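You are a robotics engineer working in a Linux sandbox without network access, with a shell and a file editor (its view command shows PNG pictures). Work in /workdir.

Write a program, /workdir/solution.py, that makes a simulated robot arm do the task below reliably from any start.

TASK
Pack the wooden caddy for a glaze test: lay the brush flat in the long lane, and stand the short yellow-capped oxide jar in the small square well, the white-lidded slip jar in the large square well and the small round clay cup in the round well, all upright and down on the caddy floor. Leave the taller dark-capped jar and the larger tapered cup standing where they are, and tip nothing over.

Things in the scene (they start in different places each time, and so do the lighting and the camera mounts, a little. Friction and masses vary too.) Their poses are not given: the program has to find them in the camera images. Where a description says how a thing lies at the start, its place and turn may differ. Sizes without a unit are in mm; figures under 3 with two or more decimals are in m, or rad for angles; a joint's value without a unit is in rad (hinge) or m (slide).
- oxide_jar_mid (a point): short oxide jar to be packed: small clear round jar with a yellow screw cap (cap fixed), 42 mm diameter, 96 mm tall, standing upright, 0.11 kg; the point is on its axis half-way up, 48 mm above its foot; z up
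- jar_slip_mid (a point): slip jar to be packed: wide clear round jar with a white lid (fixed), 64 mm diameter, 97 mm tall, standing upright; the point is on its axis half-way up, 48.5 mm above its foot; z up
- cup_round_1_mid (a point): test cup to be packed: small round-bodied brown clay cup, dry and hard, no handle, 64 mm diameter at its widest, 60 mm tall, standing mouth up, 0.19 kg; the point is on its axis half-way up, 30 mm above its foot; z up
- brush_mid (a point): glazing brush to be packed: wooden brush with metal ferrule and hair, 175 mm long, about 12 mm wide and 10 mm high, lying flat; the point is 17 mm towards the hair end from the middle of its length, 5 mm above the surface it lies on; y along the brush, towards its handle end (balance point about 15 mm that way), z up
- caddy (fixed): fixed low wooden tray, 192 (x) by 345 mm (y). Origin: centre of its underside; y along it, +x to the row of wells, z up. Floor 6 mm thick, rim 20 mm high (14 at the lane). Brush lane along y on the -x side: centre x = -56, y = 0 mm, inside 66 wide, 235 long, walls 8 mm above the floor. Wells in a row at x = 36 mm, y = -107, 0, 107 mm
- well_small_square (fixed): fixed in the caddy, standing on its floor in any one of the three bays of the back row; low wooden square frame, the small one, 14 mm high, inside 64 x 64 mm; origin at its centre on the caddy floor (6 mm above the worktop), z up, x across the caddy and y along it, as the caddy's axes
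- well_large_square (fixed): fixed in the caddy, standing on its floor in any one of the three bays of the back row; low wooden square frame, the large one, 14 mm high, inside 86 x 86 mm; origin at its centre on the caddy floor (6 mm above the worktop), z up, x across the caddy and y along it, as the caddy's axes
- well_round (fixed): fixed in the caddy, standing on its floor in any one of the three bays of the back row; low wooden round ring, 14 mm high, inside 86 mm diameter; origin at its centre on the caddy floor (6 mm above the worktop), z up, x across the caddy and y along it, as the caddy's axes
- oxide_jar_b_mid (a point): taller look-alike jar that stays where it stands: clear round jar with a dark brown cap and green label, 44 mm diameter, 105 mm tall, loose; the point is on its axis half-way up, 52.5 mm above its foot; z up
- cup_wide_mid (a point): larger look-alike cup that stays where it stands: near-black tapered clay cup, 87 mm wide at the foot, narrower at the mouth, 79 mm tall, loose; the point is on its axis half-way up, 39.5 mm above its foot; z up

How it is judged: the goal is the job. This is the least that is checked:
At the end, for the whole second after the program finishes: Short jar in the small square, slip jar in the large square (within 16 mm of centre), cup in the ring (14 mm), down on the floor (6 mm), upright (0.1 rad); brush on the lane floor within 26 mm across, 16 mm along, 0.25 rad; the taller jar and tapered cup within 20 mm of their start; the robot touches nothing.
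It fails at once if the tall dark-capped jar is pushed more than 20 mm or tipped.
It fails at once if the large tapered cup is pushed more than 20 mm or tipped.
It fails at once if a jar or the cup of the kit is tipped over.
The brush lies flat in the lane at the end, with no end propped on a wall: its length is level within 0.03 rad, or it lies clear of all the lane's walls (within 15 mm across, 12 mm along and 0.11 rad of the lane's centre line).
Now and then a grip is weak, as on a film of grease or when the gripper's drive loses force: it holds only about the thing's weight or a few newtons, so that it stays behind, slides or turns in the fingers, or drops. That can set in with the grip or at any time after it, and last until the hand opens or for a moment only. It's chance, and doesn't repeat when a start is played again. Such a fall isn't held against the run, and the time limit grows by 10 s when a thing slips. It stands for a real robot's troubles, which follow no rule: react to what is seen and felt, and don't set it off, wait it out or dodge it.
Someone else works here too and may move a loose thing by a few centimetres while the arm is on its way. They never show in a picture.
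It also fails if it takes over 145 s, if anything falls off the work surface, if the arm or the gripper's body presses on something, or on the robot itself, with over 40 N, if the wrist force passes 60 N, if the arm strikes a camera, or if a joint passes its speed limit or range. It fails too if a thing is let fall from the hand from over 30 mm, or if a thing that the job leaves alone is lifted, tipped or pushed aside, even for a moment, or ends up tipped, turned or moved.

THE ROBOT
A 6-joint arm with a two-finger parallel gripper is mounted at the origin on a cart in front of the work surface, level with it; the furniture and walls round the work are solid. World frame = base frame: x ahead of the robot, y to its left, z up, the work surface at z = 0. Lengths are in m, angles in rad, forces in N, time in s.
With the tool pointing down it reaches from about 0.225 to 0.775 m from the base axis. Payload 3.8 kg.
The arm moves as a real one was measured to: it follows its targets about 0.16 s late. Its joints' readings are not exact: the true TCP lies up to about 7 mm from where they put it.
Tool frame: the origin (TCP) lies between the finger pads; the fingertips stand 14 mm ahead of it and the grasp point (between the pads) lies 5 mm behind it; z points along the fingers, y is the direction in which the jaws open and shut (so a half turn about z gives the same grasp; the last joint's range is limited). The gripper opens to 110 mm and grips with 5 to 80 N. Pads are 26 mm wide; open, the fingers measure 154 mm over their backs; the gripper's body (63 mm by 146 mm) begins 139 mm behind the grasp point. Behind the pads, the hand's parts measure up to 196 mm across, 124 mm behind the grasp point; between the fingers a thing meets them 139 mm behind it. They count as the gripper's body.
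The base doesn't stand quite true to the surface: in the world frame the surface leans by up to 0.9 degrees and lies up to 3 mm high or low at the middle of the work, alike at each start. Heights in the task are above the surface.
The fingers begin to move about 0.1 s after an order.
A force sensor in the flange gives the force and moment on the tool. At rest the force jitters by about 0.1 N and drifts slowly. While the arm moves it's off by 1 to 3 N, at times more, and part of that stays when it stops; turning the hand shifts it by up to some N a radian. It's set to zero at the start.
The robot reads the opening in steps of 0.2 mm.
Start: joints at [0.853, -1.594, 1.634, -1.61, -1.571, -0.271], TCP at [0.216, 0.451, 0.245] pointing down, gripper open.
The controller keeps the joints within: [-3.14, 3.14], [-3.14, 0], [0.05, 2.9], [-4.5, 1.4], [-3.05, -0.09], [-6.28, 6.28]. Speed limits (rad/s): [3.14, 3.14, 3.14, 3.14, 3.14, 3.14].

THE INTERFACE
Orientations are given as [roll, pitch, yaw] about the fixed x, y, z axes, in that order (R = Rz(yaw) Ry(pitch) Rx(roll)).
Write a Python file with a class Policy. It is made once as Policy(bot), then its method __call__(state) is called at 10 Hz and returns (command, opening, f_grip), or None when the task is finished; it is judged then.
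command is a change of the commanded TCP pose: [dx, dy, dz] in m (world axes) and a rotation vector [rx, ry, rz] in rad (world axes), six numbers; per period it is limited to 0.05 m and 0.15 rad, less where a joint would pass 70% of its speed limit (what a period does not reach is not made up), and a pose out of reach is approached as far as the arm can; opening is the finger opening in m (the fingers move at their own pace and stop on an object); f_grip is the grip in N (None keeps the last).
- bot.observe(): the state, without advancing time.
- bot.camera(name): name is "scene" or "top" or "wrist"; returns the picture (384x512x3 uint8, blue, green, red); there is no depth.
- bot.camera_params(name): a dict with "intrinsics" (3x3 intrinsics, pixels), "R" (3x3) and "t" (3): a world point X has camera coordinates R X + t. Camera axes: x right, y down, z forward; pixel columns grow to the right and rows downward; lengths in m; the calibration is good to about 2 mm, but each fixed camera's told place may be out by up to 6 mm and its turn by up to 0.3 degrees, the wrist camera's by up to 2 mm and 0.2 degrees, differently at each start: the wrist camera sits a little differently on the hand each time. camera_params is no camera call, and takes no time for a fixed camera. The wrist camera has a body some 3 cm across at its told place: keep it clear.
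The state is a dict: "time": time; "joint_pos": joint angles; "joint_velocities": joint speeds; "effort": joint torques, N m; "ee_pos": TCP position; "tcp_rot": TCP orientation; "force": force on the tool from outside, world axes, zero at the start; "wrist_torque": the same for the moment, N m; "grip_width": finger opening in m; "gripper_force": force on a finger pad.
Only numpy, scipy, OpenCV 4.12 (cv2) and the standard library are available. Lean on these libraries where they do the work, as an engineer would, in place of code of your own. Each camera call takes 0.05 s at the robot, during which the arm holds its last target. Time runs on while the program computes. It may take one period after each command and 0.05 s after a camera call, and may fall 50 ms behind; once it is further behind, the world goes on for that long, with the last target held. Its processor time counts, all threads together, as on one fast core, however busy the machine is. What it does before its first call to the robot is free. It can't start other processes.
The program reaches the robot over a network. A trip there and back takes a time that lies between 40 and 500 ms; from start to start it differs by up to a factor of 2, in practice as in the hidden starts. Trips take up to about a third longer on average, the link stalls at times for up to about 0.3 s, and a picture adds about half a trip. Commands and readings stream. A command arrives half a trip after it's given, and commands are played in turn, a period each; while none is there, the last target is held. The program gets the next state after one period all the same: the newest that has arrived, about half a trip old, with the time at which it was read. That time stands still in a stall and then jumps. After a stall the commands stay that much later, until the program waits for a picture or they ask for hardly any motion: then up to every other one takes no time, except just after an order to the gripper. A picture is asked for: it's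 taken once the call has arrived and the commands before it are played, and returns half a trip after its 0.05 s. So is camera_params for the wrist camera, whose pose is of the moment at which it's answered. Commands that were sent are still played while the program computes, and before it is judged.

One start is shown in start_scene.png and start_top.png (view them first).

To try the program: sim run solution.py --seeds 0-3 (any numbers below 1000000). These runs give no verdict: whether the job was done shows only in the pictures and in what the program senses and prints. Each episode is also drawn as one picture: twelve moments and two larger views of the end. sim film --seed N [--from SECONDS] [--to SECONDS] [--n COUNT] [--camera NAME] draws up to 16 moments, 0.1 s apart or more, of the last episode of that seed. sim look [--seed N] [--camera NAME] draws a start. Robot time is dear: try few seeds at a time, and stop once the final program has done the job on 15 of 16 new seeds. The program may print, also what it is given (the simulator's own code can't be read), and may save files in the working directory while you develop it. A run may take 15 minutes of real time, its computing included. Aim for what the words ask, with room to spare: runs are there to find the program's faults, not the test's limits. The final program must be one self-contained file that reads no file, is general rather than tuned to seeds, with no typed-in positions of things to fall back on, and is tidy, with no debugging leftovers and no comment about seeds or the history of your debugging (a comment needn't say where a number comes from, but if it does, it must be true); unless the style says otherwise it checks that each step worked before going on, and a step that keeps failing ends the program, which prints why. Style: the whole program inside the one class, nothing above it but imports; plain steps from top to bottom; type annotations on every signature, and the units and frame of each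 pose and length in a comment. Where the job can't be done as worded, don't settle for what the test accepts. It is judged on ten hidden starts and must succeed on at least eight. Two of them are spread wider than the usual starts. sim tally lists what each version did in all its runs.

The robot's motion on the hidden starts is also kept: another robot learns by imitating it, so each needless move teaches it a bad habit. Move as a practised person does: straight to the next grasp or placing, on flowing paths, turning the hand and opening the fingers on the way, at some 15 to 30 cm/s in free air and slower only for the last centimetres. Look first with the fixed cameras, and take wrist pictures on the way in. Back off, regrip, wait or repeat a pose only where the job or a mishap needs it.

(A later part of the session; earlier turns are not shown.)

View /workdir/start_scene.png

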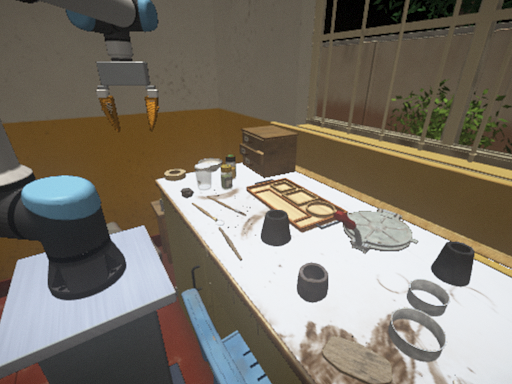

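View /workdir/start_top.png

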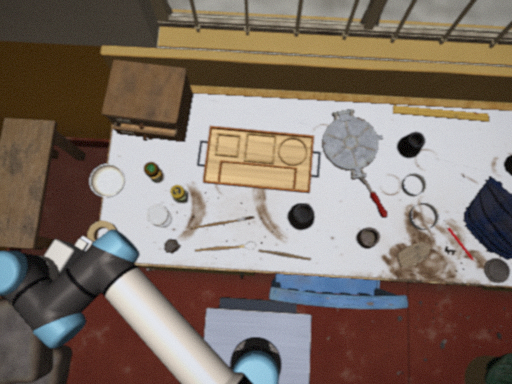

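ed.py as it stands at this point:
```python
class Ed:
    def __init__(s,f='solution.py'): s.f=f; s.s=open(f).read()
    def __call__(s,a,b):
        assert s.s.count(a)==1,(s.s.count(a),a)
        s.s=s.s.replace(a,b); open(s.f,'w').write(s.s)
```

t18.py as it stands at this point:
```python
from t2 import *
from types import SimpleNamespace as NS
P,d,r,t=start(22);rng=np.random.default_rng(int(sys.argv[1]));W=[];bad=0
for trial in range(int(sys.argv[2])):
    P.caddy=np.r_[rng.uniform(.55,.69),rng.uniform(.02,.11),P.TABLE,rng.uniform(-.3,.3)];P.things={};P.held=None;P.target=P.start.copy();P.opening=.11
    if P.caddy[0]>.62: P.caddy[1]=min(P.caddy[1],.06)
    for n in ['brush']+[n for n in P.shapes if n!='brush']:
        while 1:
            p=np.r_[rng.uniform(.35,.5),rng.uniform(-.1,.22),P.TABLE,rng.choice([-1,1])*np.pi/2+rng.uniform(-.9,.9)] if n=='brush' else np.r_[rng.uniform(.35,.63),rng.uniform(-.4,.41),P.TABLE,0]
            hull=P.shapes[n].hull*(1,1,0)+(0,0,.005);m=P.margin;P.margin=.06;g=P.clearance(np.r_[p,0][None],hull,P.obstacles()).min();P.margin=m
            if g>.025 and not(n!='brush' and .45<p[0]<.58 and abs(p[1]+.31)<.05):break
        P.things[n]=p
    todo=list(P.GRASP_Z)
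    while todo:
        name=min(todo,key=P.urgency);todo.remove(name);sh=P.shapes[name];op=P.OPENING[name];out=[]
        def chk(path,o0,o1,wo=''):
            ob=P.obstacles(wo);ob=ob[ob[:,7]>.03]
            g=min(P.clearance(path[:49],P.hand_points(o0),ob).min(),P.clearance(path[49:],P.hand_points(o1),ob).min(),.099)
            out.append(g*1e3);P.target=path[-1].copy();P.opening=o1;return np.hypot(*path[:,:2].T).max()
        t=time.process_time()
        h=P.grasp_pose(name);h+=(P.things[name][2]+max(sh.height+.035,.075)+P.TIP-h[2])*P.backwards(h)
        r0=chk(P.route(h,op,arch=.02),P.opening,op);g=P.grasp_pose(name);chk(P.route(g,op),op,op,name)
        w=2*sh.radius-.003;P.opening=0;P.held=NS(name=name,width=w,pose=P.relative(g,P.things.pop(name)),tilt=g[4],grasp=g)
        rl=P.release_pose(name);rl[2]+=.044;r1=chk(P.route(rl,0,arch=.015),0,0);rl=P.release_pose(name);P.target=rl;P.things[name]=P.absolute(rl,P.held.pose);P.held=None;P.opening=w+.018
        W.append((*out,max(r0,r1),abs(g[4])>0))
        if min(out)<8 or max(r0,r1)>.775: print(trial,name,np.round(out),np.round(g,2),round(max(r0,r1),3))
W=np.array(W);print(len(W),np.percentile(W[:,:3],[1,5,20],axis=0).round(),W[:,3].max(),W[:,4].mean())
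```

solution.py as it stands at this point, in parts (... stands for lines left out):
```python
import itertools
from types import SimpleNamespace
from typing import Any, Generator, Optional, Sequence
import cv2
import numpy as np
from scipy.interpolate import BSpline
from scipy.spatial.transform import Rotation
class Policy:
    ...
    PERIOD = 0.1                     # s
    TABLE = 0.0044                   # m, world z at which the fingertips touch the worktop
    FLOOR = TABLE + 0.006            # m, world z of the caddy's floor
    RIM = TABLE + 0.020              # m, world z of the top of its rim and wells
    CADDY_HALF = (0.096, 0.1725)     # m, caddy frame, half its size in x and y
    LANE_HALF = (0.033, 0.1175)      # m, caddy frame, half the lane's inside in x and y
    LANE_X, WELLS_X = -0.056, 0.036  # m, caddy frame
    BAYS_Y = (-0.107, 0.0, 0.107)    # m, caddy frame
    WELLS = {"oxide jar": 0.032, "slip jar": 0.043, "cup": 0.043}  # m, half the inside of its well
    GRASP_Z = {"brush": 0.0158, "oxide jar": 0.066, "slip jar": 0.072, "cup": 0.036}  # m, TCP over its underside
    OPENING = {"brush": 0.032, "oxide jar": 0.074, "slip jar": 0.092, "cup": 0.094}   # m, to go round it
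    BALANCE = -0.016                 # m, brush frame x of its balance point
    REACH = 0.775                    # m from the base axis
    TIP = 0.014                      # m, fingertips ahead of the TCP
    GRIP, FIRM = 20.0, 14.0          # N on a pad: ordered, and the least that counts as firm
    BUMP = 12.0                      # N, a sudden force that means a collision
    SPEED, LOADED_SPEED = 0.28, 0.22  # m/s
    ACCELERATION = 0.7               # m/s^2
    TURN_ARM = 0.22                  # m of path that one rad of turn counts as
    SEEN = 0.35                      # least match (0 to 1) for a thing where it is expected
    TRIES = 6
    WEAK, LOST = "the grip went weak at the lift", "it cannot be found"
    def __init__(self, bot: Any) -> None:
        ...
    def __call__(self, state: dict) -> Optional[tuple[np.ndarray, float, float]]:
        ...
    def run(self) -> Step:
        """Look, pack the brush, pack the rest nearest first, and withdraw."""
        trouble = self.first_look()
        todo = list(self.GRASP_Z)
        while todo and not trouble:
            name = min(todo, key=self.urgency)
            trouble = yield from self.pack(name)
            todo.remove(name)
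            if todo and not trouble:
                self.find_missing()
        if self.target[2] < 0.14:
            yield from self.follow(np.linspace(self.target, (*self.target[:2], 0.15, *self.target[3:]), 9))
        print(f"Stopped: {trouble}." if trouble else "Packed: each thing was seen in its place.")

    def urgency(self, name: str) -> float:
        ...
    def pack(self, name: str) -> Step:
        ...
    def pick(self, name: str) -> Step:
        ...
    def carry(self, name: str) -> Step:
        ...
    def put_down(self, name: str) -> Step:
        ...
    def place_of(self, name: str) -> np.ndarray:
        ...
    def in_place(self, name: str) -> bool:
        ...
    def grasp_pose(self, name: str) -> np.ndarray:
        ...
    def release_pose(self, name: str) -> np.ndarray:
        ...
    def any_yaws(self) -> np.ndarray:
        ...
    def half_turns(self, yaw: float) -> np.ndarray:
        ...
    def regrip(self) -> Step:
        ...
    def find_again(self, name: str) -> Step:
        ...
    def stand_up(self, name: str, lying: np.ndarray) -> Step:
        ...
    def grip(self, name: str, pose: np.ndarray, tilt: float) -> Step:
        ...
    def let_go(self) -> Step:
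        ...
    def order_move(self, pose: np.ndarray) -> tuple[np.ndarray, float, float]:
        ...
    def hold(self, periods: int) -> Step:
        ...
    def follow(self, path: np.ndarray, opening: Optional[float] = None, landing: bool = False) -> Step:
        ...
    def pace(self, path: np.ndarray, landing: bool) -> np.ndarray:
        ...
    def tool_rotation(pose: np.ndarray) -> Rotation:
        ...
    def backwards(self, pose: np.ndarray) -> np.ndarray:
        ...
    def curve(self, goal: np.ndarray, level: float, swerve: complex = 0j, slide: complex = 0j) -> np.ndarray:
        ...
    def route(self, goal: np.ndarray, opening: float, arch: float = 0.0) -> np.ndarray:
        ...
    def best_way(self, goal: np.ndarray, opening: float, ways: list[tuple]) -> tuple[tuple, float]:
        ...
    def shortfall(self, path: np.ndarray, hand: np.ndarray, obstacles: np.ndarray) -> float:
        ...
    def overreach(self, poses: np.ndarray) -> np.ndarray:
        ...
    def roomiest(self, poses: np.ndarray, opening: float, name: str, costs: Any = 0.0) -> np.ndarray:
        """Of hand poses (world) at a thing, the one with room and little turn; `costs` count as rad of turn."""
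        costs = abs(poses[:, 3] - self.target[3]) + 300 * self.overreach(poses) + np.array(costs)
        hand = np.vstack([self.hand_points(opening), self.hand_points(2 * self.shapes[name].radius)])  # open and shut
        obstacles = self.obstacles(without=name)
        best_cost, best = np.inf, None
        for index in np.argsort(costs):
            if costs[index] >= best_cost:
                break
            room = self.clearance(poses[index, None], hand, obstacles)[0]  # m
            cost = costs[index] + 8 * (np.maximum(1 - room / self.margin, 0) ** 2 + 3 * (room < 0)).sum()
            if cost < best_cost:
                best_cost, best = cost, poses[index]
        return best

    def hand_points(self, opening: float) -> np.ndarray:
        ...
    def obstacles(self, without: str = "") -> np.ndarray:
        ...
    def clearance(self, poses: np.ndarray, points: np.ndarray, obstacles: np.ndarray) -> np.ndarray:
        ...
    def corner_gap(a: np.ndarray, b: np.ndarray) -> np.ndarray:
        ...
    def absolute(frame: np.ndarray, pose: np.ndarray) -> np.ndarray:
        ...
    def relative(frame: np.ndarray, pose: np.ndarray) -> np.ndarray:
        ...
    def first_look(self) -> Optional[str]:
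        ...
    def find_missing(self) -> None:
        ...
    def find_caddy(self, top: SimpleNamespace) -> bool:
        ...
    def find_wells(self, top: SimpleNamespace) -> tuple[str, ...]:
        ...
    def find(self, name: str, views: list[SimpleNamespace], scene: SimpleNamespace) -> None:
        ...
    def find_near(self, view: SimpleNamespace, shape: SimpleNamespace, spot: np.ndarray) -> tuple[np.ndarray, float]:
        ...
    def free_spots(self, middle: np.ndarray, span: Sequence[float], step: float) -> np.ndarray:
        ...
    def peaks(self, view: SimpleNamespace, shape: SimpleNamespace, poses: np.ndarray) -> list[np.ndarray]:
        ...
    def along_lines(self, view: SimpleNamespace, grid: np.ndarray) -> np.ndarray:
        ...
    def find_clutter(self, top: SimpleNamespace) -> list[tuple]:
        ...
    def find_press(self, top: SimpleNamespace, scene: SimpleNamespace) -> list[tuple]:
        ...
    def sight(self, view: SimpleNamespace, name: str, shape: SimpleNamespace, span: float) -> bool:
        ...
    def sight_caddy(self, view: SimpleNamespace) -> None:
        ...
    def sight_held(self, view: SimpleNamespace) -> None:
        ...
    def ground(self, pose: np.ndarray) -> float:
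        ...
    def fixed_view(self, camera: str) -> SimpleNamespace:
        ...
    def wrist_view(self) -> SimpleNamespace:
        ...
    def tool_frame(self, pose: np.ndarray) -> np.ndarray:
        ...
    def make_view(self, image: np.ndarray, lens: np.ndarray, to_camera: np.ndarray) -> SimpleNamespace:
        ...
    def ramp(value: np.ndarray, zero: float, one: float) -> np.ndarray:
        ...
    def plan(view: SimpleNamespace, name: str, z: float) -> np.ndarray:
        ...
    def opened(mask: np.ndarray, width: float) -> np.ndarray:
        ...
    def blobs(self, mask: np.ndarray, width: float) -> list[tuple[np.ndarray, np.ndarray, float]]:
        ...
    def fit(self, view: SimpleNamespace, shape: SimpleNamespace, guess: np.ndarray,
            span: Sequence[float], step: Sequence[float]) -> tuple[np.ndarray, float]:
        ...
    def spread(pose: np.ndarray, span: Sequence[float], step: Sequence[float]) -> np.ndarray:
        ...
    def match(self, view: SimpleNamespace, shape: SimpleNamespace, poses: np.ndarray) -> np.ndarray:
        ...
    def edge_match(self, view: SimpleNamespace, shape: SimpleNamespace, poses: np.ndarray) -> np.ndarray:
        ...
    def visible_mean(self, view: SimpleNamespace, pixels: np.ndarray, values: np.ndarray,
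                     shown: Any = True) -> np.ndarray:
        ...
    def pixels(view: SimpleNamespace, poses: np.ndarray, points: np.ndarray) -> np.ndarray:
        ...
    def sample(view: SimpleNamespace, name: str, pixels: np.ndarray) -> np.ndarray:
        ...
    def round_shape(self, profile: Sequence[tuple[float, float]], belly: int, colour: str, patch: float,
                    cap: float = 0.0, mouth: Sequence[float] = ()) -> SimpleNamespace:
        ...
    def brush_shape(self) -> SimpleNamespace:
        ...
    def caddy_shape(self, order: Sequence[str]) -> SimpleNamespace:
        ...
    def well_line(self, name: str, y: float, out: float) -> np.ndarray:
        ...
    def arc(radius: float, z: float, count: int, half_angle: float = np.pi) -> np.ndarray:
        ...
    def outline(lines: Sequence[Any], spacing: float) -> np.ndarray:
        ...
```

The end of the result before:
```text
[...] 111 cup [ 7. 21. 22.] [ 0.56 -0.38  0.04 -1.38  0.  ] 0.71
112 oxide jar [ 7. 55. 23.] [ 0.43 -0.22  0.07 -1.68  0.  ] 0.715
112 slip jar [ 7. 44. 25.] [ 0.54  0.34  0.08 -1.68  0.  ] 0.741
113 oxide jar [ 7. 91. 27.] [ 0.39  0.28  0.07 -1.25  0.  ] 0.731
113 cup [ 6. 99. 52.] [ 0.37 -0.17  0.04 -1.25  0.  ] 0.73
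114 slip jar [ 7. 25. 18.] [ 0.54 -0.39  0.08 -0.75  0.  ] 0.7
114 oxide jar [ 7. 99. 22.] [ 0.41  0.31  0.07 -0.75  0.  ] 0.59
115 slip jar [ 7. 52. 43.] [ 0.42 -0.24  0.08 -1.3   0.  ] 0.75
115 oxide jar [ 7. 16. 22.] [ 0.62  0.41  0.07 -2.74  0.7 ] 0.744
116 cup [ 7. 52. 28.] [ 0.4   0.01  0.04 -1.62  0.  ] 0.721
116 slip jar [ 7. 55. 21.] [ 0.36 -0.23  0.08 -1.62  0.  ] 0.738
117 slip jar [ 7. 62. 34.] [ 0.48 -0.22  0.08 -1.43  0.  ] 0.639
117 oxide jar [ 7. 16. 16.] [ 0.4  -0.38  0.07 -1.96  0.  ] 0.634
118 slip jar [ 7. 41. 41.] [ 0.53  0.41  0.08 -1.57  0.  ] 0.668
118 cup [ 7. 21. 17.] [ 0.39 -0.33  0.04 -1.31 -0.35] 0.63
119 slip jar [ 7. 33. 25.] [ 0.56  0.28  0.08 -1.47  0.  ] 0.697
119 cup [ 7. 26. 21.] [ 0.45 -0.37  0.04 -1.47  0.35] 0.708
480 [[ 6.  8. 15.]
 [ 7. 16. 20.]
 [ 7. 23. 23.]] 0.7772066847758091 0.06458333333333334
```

```bash
cd /workdir && export OMP_NUM_THREADS=1 OPENBLAS_NUM_THREADS=1 && python3 - <<'E'
from ed import Ed
rep=Ed()
rep('''            cost = costs[index] + 8 * (np.maximum(1 - room / self.margin, 0) ** 2 + 3 * (room < 0)).sum()
''','''            cramped = np.maximum(1 - room / self.margin, 0) ** 2 + (room < 0.007) + 2 * (room < 0)
            cost = costs[index] + 8 * cramped.sum()
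''')
r=Ed('t18.py');r("if min(out)<8 or","if min(out[1:])<10 or out[0]<4 or")
E
python3 t18.py 0 120;  python3 t14.py '[18]' "['slip jar','cup']" | awk '/<<</'; sed -n 1,60p solution.py; sed -n 95,135p solution.py; sed -n 345,500p solution.py
```

```text
1 brush [25. 10. 19.] [ 0.44  0.19  0.02 -2.06  0.  ] 0.522
4 oxide jar [ 7.  8. 24.] [ 0.45 -0.26  0.07 -1.44  0.  ] 0.685
15 brush [19. 10. 22.] [ 0.43  0.09  0.02 -1.94  0.  ] 0.573
21 brush [17.  8. 20.] [ 0.35  0.12  0.02 -0.96  0.  ] 0.522
26 brush [18.  9. 21.] [ 0.44  0.17  0.02 -1.72  0.  ] 0.544
29 brush [27.  9. 22.] [ 0.44  0.21  0.02 -1.09  0.  ] 0.624
32 slip jar [ 7. 28. 21.] [ 0.53 -0.39  0.08 -1.47  0.  ] 0.776
56 oxide jar [ 7.  7. 12.] [ 0.43 -0.3   0.07 -2.29  0.7 ] 0.648
79 slip jar [ 7. 24. 25.] [ 0.54 -0.4   0.08 -1.67  0.  ] 0.777
89 brush [17.  9. 21.] [ 0.42 -0.03  0.02 -2.43  0.  ] 0.595
480 [[ 6.  9. 17.]
 [ 7. 16. 20.]
 [ 7. 23. 23.]] 0.7772066847758091 0.06458333333333334
18 slip jar 50 0 [30 29 12  5 16] yaw -2.69 tilt -0.35 len 0.92 up 66 cpu [0.03 0.03 0.28]   <<<
18 cup -50 0 [21  5  5  5 77] yaw -3.09 tilt 0.00 len 0.65 up 106 cpu [0.01 0.01 0.05]   <<<
18 cup 50 25 [ 23  24   8 -18  10] yaw -3.22 tilt -0.70 len 0.44 up 66 cpu [0.08 0.1  0.35]   <<<
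import itertools
from types import SimpleNamespace
from typing import Any, Generator, Optional, Sequence

import cv2
import numpy as np
from scipy.interpolate import BSpline
from scipy.spatial.transform import Rotation


class Policy:
    """Packs the caddy: the brush in its lane, then the two jars and the cup in their wells.

    Lengths are in m, angles in rad, forces in N, times in s. "World" is the base frame as the
    joint readings give it.
    - A thing's pose is [x, y, z, yaw] of the middle of its underside. The brush's x axis points
      to its hair, a fallen jar's to its top.
    - A hand pose is [x, y, z, yaw, tilt] of the TCP. At tilt 0 the tool points straight down; it
      tilts about the jaws' axis, the wrist leaning towards the yaw.
      The hand frame is at the TCP: x as the tool's, y across the jaws, z back to the wrist.
    """

    # A step yields one (command, opening, grip) a period and returns its trouble, or None.
    Step = Generator[tuple[np.ndarray, float, float], None, Optional[str]]

    PERIOD = 0.1                     # s
    TABLE = 0.0044                   # m, world z at which the fingertips touch the worktop
    FLOOR = TABLE + 0.006            # m, world z of the caddy's floor
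    RIM = TABLE + 0.020              # m, world z of the top of its rim and wells
    CADDY_HALF = (0.096, 0.1725)     # m, caddy frame, half its size in x and y
    LANE_HALF = (0.033, 0.1175)      # m, caddy frame, half the lane's inside in x and y
    LANE_X, WELLS_X = -0.056, 0.036  # m, caddy frame
    BAYS_Y = (-0.107, 0.0, 0.107)    # m, caddy frame
    WELLS = {"oxide jar": 0.032, "slip jar": 0.043, "cup": 0.043}  # m, half the inside of its well
    GRASP_Z = {"brush": 0.0158, "oxide jar": 0.066, "slip jar": 0.072, "cup": 0.036}  # m, TCP over its underside
    OPENING = {"brush": 0.032, "oxide jar": 0.074, "slip jar": 0.092, "cup": 0.094}   # m, to go round it
    BALANCE = -0.016                 # m, brush frame x of its balance point
    REACH = 0.775                    # m from the base axis
    TIP = 0.014                      # m, fingertips ahead of the TCP
    GRIP, FIRM = 20.0, 14.0          # N on a pad: ordered, and the least that counts as firm
    BUMP = 12.0                      # N, a sudden force that means a collision
    SPEED, LOADED_SPEED = 0.28, 0.22  # m/s
    ACCELERATION = 0.7               # m/s^2
    TURN_ARM = 0.22                  # m of path that one rad of turn counts as
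    SEEN = 0.35                      # least match (0 to 1) for a thing where it is expected
    TRIES = 6
    WEAK, LOST = "the grip went weak at the lift", "it cannot be found"

    def __init__(self, bot: Any) -> None:
        cv2.setNumThreads(1)
        self.bot = bot
        self.shapes = {  # m, see round_shape
            "tall jar": self.round_shape([(0.022, 0.003), (0.021, 0.105)], 0, "green", 0.006),
            "oxide jar": self.round_shape([(0.021, 0), (0.022, 0.012), (0.0206, 0.096)], 1, "yellow", 0.0155, cap=0.018),
            "tapered cup": self.round_shape([(0.0435, 0.006), (0.029, 0.079)], 0, "black", 0.024),
            "cup": self.round_shape([(0.023, 0), (0.030, 0.009), (0.032, 0.020), (0.0284, 0.060)], 2, "clay", 0.022,
                                    mouth=(0.0210, 0.0217)),
            "slip jar": self.round_shape([(0.026, 0), (0.031, 0.072), (0.0307, 0.097)], 0, "white", 0.018, cap=0.012),
            "brush": self.brush_shape(),
        }
        return 0.0 if name == "brush" else float(np.linalg.norm(self.things[name][:2] - self.target[:2]))

    def pack(self, name: str) -> Step:
        """Pick a thing and put it in its place; after a mishap, take up from where things stand."""
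        trouble = None
        for _ in range(self.TRIES):
            if self.held:
                trouble = (yield from self.regrip()) if trouble == self.WEAK else None
            else:
                trouble = None if name in self.things else (yield from self.find_again(name))
                if not trouble and self.in_place(name):
                    return None
                trouble = trouble or (yield from self.pick(name))
            trouble = trouble or (yield from self.carry(name)) or (yield from self.put_down(name))
            if not trouble:
                return None
            print(f"{self.state['time']:.1f} s, {name}: {trouble}")
            self.things.pop(name, None)
            if trouble == self.LOST:
                break
        return f"the {name} could not be packed: {trouble}"

    def pick(self, name: str) -> Step:
        """Fly in over a thing, sight it with the wrist camera, go down and grip it."""
        shape, opening = self.shapes[name], self.OPENING[name]
        hover = self.grasp_pose(name)
        hover += (self.things[name][2] + max(shape.height + 0.035, 0.075) + self.TIP - hover[2]) * self.backwards(hover)
        if trouble := (yield from self.follow(self.route(hover, opening, arch=0.02), opening)):
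            return trouble

        view = self.wrist_view()
        for other in self.things.keys() - {name, "brush"}:  # someone may have moved them
            self.sight(view, other, self.shapes[other], 0.045)
        if not self.sight(view, name, shape, 0.06):
            return "it is no longer where it was seen"
        grasp = self.grasp_pose(name)
        if trouble := (yield from self.follow(self.route(grasp, opening), landing=True)):
            return trouble
        in_hand = self.relative(grasp, self.things.pop(name)) * (1, 0, 1, 1)  # the jaws centre it
        return (yield from self.grip(name, in_hand, grasp[4]))

        limit = np.minimum(self.LOADED_SPEED if self.held else self.SPEED,
                           np.sqrt(1.5 * self.ACCELERATION / (bend + 1e-6)))  # m/s
        if landing:
            limit = np.minimum(limit, 0.02 + 5.0 * (s[-1] - s))
        limit[[0, -1]] = 0.0
        speed = np.sqrt((limit ** 2 + 2 * self.ACCELERATION * abs(s[:, None] - s)).min(axis=1))
        times = np.r_[0, np.cumsum(2 * step / (speed[1:] + speed[:-1]))]
        ticks = np.linspace(0, times[-1], int(np.ceil(times[-1] / self.PERIOD)) + 1)[1:]
        return np.column_stack([np.interp(ticks, times, axis) for axis in path.T])

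    @staticmethod
    def tool_rotation(pose: np.ndarray) -> Rotation:
        """From the tool's axes to the world's, for a hand pose."""
        return Rotation.from_euler("xyz", (np.pi, pose[4], pose[3]))

    def backwards(self, pose: np.ndarray) -> np.ndarray:
        """The change of a hand pose (world) that draws it back by 1 m along the fingers."""
        return np.r_[self.tool_rotation(pose).apply((0, 0, -1)), 0, 0]

    # ---------------------------------------------------------------- keeping clear

    def curve(self, goal: np.ndarray, level: float, swerve: complex = 0j, slide: complex = 0j) -> np.ndarray:
        """Rounded path of hand poses (world): up to the height `level` (m), across, and down to the goal.

        `swerve` shifts its middle, and it slides by `slide` before it rises (m, world x + 1j * y).
        A load comes straight down, an empty hand along its fingers.
        """
        start, z = self.target, np.array([0, 0, 1, 0, 0])
        up = max(level - start[2], 0) * z + (slide.real, slide.imag, 0, 0, 0)
        down = max(level - goal[2], 0) * (z if self.held else self.backwards(goal) / np.cos(goal[4]))
        middle = (start + up + goal + down) / 2 + (swerve.real, swerve.imag, 0, 0, 0)
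        first = np.array([slide.real, slide.imag, 0.015, 0, 0]) if slide else 0.75 * up
        return self.blend @ np.array([start, start + first, start + up, middle, goal + down, goal + 0.75 * down, goal])

    def route(self, goal: np.ndarray, opening: float, arch: float = 0.0) -> np.ndarray:
        """A short path (hand poses, world) with room round it, coming down at least `arch` (m).

        `opening` (m) is the fingers' at the goal. Without an arch it is a last approach.
        """
        level = goal[2] + arch if arch else self.target[2] - 0.005  # m, world
        levels = level + np.array([0, 0.02, 0.04, 0.06, 0.085, 0.11])
        heading = np.exp(1j * np.angle(complex(*(goal - self.target)[:2])))
        swerves = [0j] + [size * heading * 1j ** (side / 2) for size in (0.07, 0.14, 0.21) for side in range(8)]
        slides = [size * 1j ** (side / 4) for size in (0.06, 0.11, 0.17, 0.24) for side in range(16)]

        # Go over or round what is in the way. If that leaves too little room, first slide out from under it.
        way, lack = self.best_way(goal, opening, list(itertools.product(levels, swerves, [0j])))
        if arch and lack > 0.008:
            ways = [(level, share * slide, slide) for level in levels[::2] for slide in slides for share in (0, 0.7)]
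            way, lack = self.best_way(goal, opening, [way] + ways)
            way, lack = self.best_way(goal, opening, [way] + list(itertools.product(levels, swerves, way[2:])))
        return self.curve(goal, *way)

    def best_way(self, goal: np.ndarray, opening: float, ways: list[tuple]) -> tuple[tuple, float]:
        """The best of ways (level, swerve, slide; see curve) to a goal, and the room (m) that it lacks.

        A load is kept low, so that it has not far to fall.
        """
        hands, obstacles = (self.hand_points(self.opening), self.hand_points(opening)), self.obstacles()
        paths = np.array([self.curve(goal, *way) for way in ways])
        costs = np.linalg.norm(np.diff(paths[..., :3], axis=1), axis=2).sum(axis=1)  # m
        costs += np.abs(ways) @ (2 * bool(self.held), 0.2, 0.5)
        best_cost, best = np.inf, None
        for index in np.argsort(costs):
            if costs[index] >= best_cost:
                break
            halves = paths[index, :49:3], paths[index, :47:-3]  # each from its end to the middle
            lack = max(self.shortfall(half, hand, obstacles) for half, hand in zip(halves, hands))
            cost = costs[index] + 30 * lack + 3000 * lack ** 2 + 10 * self.overreach(paths[index]).max()
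            if cost < best_cost:
                best_cost, best = cost, (ways[index], lack)
        return best

    def shortfall(self, path: np.ndarray, hand: np.ndarray, obstacles: np.ndarray) -> float:
        """Most room (m) that a path (hand poses, world) lacks; near its first pose, less room will do."""
        room = self.clearance(path, hand, obstacles)
        away = np.linalg.norm(path[:, :2] - path[0, :2], axis=1)[:, None]  # m
        return (np.minimum(self.margin, room[0] - 0.003 + 0.5 * away) - room).max(initial=0)

    def overreach(self, poses: np.ndarray) -> np.ndarray:
        """How much (m) too near or too far from the base axis the wrist is, for each hand pose (world)."""
        wrist = abs(poses[:, 0] + 1j * poses[:, 1] + 0.33 * np.sin(poses[:, 4]) * np.exp(1j * poses[:, 3]))
        return abs(wrist - np.clip(wrist, 0.32, self.REACH))

    def roomiest(self, poses: np.ndarray, opening: float, name: str, costs: Any = 0.0) -> np.ndarray:
        """Of hand poses (world) at a thing, the one with room and little turn; `costs` count as rad of turn."""
        costs = abs(poses[:, 3] - self.target[3]) + 300 * self.overreach(poses) + np.array(costs)
        hand = np.vstack([self.hand_points(opening), self.hand_points(2 * self.shapes[name].radius)])  # open and shut
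        obstacles = self.obstacles(without=name)
        best_cost, best = np.inf, None
        for index in np.argsort(costs):
            if costs[index] >= best_cost:
                break
            room = self.clearance(poses[index, None], hand, obstacles)[0]  # m
            cramped = np.maximum(1 - room / self.margin, 0) ** 2 + (room < 0.007) + 2 * (room < 0)
            cost = costs[index] + 8 * cramped.sum()
            if cost < best_cost:
                best_cost, best = cost, poses[index]
        return best

    def hand_points(self, opening: float) -> np.ndarray:
        """Points (m, hand frame) on the hand at an opening (m), and on its load."""
        gap = max(opening, self.held.width if self.held else 0) / 2
        # Cross-sections from the fingertips to the wrist: x and y either side of the middle, and z.
        slabs = [((0, 0.013), (gap, gap + 0.007), -self.TIP), ((0.013,), (gap, gap + 0.016), 0.015),
                 ((0.013,), (gap, gap + 0.021), 0.045), ((0.014,), (gap, gap + 0.024), 0.072),
                 ((0.018,), (gap, gap + 0.027), 0.1), ((0.025,), (gap, gap + 0.022, gap + 0.043), 0.119),
                 ((0, 0.032), (0, 0.036, 0.073), 0.134), ((0.032,), (0, 0.036, 0.073), 0.175),
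                 ((0.04,), (0.04,), 0.25), ((0.05,), (0.05,), 0.33)]
        corners = list(itertools.product((-1, 1), repeat=2))
        points = list({(i * x, j * y, z) for xs, ys, z in slabs for x in xs for y in ys for i, j in corners})
        points += [(self.mount[0, 3] + 0.02 * i, 0.02 * j, -self.mount[2, 3] - 0.02) for i, j in corners]  # the camera
        if self.held:
            hull = [self.absolute(self.held.pose, np.r_[point, 0])[:3] for point in self.shapes[self.held.name].hull]
            points += list(Rotation.from_euler("y", -self.held.tilt).apply(hull))
        return np.array(points)

    def obstacles(self, without: str = "") -> np.ndarray:
        """Upright rounded boxes, rows of x, y, yaw, half x, half y, rounding, low z, high z (world)."""
        (half_x, half_y), (lane_x, lane_y) = self.CADDY_HALF, self.LANE_HALF
        walls = [(0.0035 - half_x, 0, 0.0035, half_y, 0.014), (self.LANE_X + lane_x + 0.003, 0, 0.003, lane_y, 0.014),
                 (self.WELLS_X + 0.006, 0, 0.054, half_y, 0.02)]  # caddy frame: x, y, half x, half y, height
        for side in (-1, 1):
            walls += [(0, side * (half_y - 0.0035), half_x, 0.0035, 0.02),  # the caddy's end, its handle, the lane's end
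                      (0, side * (half_y + 0.013), 0.043, 0.013, 0.018),
                      (self.LANE_X, side * (lane_y + 0.003), lane_x, 0.003, 0.014)]
        rows = [(*self.absolute(self.caddy, np.array([x, y, 0, 0]))[[0, 1, 3]], wide, long, 0, -1, self.TABLE + height)
                for x, y, wide, long, height in walls]
        rows += [(*pose[[0, 1, 3]], self.shapes[name].half_length, 0, self.shapes[name].radius, -1,
                  pose[2] + self.shapes[name].height) for name, pose in self.things.items() if name != without]
        return np.vstack([rows, self.fixtures])

    def clearance(self, poses: np.ndarray, points: np.ndarray, obstacles: np.ndarray) -> np.ndarray:
        """Gap (m) from points of the hand frame to obstacles, for each hand pose (world) and obstacle; inf if far."""
        tilted = (points[:, 2] + 1j * points[:, 0]) * np.exp(1j * poses[:, 4:])  # up + 1j * forward
        flat, z = np.exp(1j * poses[:, 3:4]) * (tilted.imag + 1j * points[:, 1]), poses[:, 2:3] + tilted.real
        to_tcp = poses[:, :1] + 1j * poses[:, 1:2] - obstacles[:, 0] - 1j * obstacles[:, 1]
        near = abs(to_tcp) < abs(flat).max() + obstacles[:, 3:6].sum(axis=1) + self.margin
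        pose, obstacle = np.nonzero(near & (z.min(axis=1)[:, None] < obstacles[:, 7] + self.margin))

        yaw, half_x, half_y, rounding, low, high = np.float32(obstacles[obstacle, 2:].T[..., None])
        flat, z = np.complex64(flat[pose] + to_tcp[pose, obstacle, None]) * np.exp(-1j * yaw), np.float32(z[pose])
        beside = self.corner_gap(abs(flat.real) - half_x, abs(flat.imag) - half_y) - rounding
        gaps = np.full(near.shape, np.inf)
        gaps[pose, obstacle] = self.corner_gap(beside, np.maximum(z - high, low - z)).min(axis=1)
        return gaps

    @staticmethod
    def corner_gap(a: np.ndarray, b: np.ndarray) -> np.ndarray:
        """Distance from a box, given how far beyond two of its faces a point is; negative inside."""
        return np.sqrt(np.maximum(a, 0) ** 2 + np.maximum(b, 0) ** 2) + np.minimum(np.maximum(a, b), 0)

    @staticmethod
    def absolute(frame: np.ndarray, pose: np.ndarray) -> np.ndarray:
        """A thing's pose, given in `frame`, in the frame that `frame` is given in."""
        flat = complex(*pose[:2]) * np.exp(1j * frame[3])
```

```bash
cd /workdir && python3 - <<'E'
from ed import Ed
rep=Ed()
rep('''            todo.remove(name)
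            if todo and not trouble:
                self.find_missing()
''','''            if not trouble:
                off = np.linalg.norm((self.things[name] - self.place_of(name))[:2])  # m
                print(f"{self.state['time']:.1f} s, {name}: packed, {1000 * off:.0f} mm from the middle of its place")
                todo.remove(name)
                if todo:
                    self.find_missing()
''')
E
md5sum solution.py; sim run solution.py --seeds 100-103
```

```text
8e5c82ffdc8ff13923881d43c6a4e71d  solution.py
seed 100: ran (32.52 s, 0.78 s of it while the program computed)
  peaks (forces smoothed over 0.04 s; joint_speed as a share of its limit): {'wrist_N': 5.2, 'joint_speed': 0.34}
  printed:
    7.8 s, brush: packed, 2 mm from the middle of its place
    11.6 s, oxide jar: the grip went weak at the lift
    16.0 s, oxide jar: packed, 0 mm from the middle of its place
    22.5 s, cup: packed, 1 mm from the middle of its place
    30.3 s, slip jar: packed, 1 mm from the middle of its place
    Packed: each thing was seen in its place.
seed 101: ran (32.62 s, 0.79 s of it while the program computed)
  peaks (forces smoothed over 0.04 s; joint_speed as a share of its limit): {'wrist_N': 4.12, 'joint_speed': 0.31}
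  printed:
    7.7 s, brush: packed, 2 mm from the middle of its place
    14.3 s, cup: packed, 1 mm from the middle of its place
    22.4 s, oxide jar: packed, 2 mm from the middle of its place
    30.3 s, slip jar: packed, 1 mm from the middle of its place
    Packed: each thing was seen in its place.
seed 102: ran (30.8 s, 0.82 s of it while the program computed)
  peaks (forces smoothed over 0.04 s; joint_speed as a share of its limit): {'wrist_N': 4.58, 'joint_speed': 0.28}; upsets: ['oxide_jar was moved 26 mm at 2.7 s']
  printed:
    7.8 s, brush: packed, 2 mm from the middle of its place
    14.3 s, oxide jar: packed, 1 mm from the middle of its place
    20.8 s, cup: packed, 1 mm from the middle of its place
    28.6 s, slip jar: packed, 1 mm from the middle of its place
    Packed: each thing was seen in its place.
seed 103: ran (33.2 s, 0.78 s of it while the program computed)
  peaks (forces smoothed over 0.04 s; joint_speed as a share of its limit): {'wrist_N': 5.81, 'joint_speed': 0.29}; upsets: ['oxide_jar was moved 18 mm at 2.5 s']
  printed:
    8.2 s, brush: packed, 2 mm from the middle of its place
    14.6 s, oxide jar: packed, 0 mm from the middle of its place
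    22.0 s, slip jar: packed, 1 mm from the middle of its place
    30.9 s, cup: packed, 1 mm from the middle of its place
    Packed: each thing was seen in its place.
seed 100 drawn, picture: /workdir/pics/film_72_100.png
seed 101 drawn, picture: /workdir/pics/film_72_101.png
seed 102 drawn, picture: /workdir/pics/film_72_102.png
seed 103 drawn, picture: /workdir/pics/film_72_103.png
4 run
```

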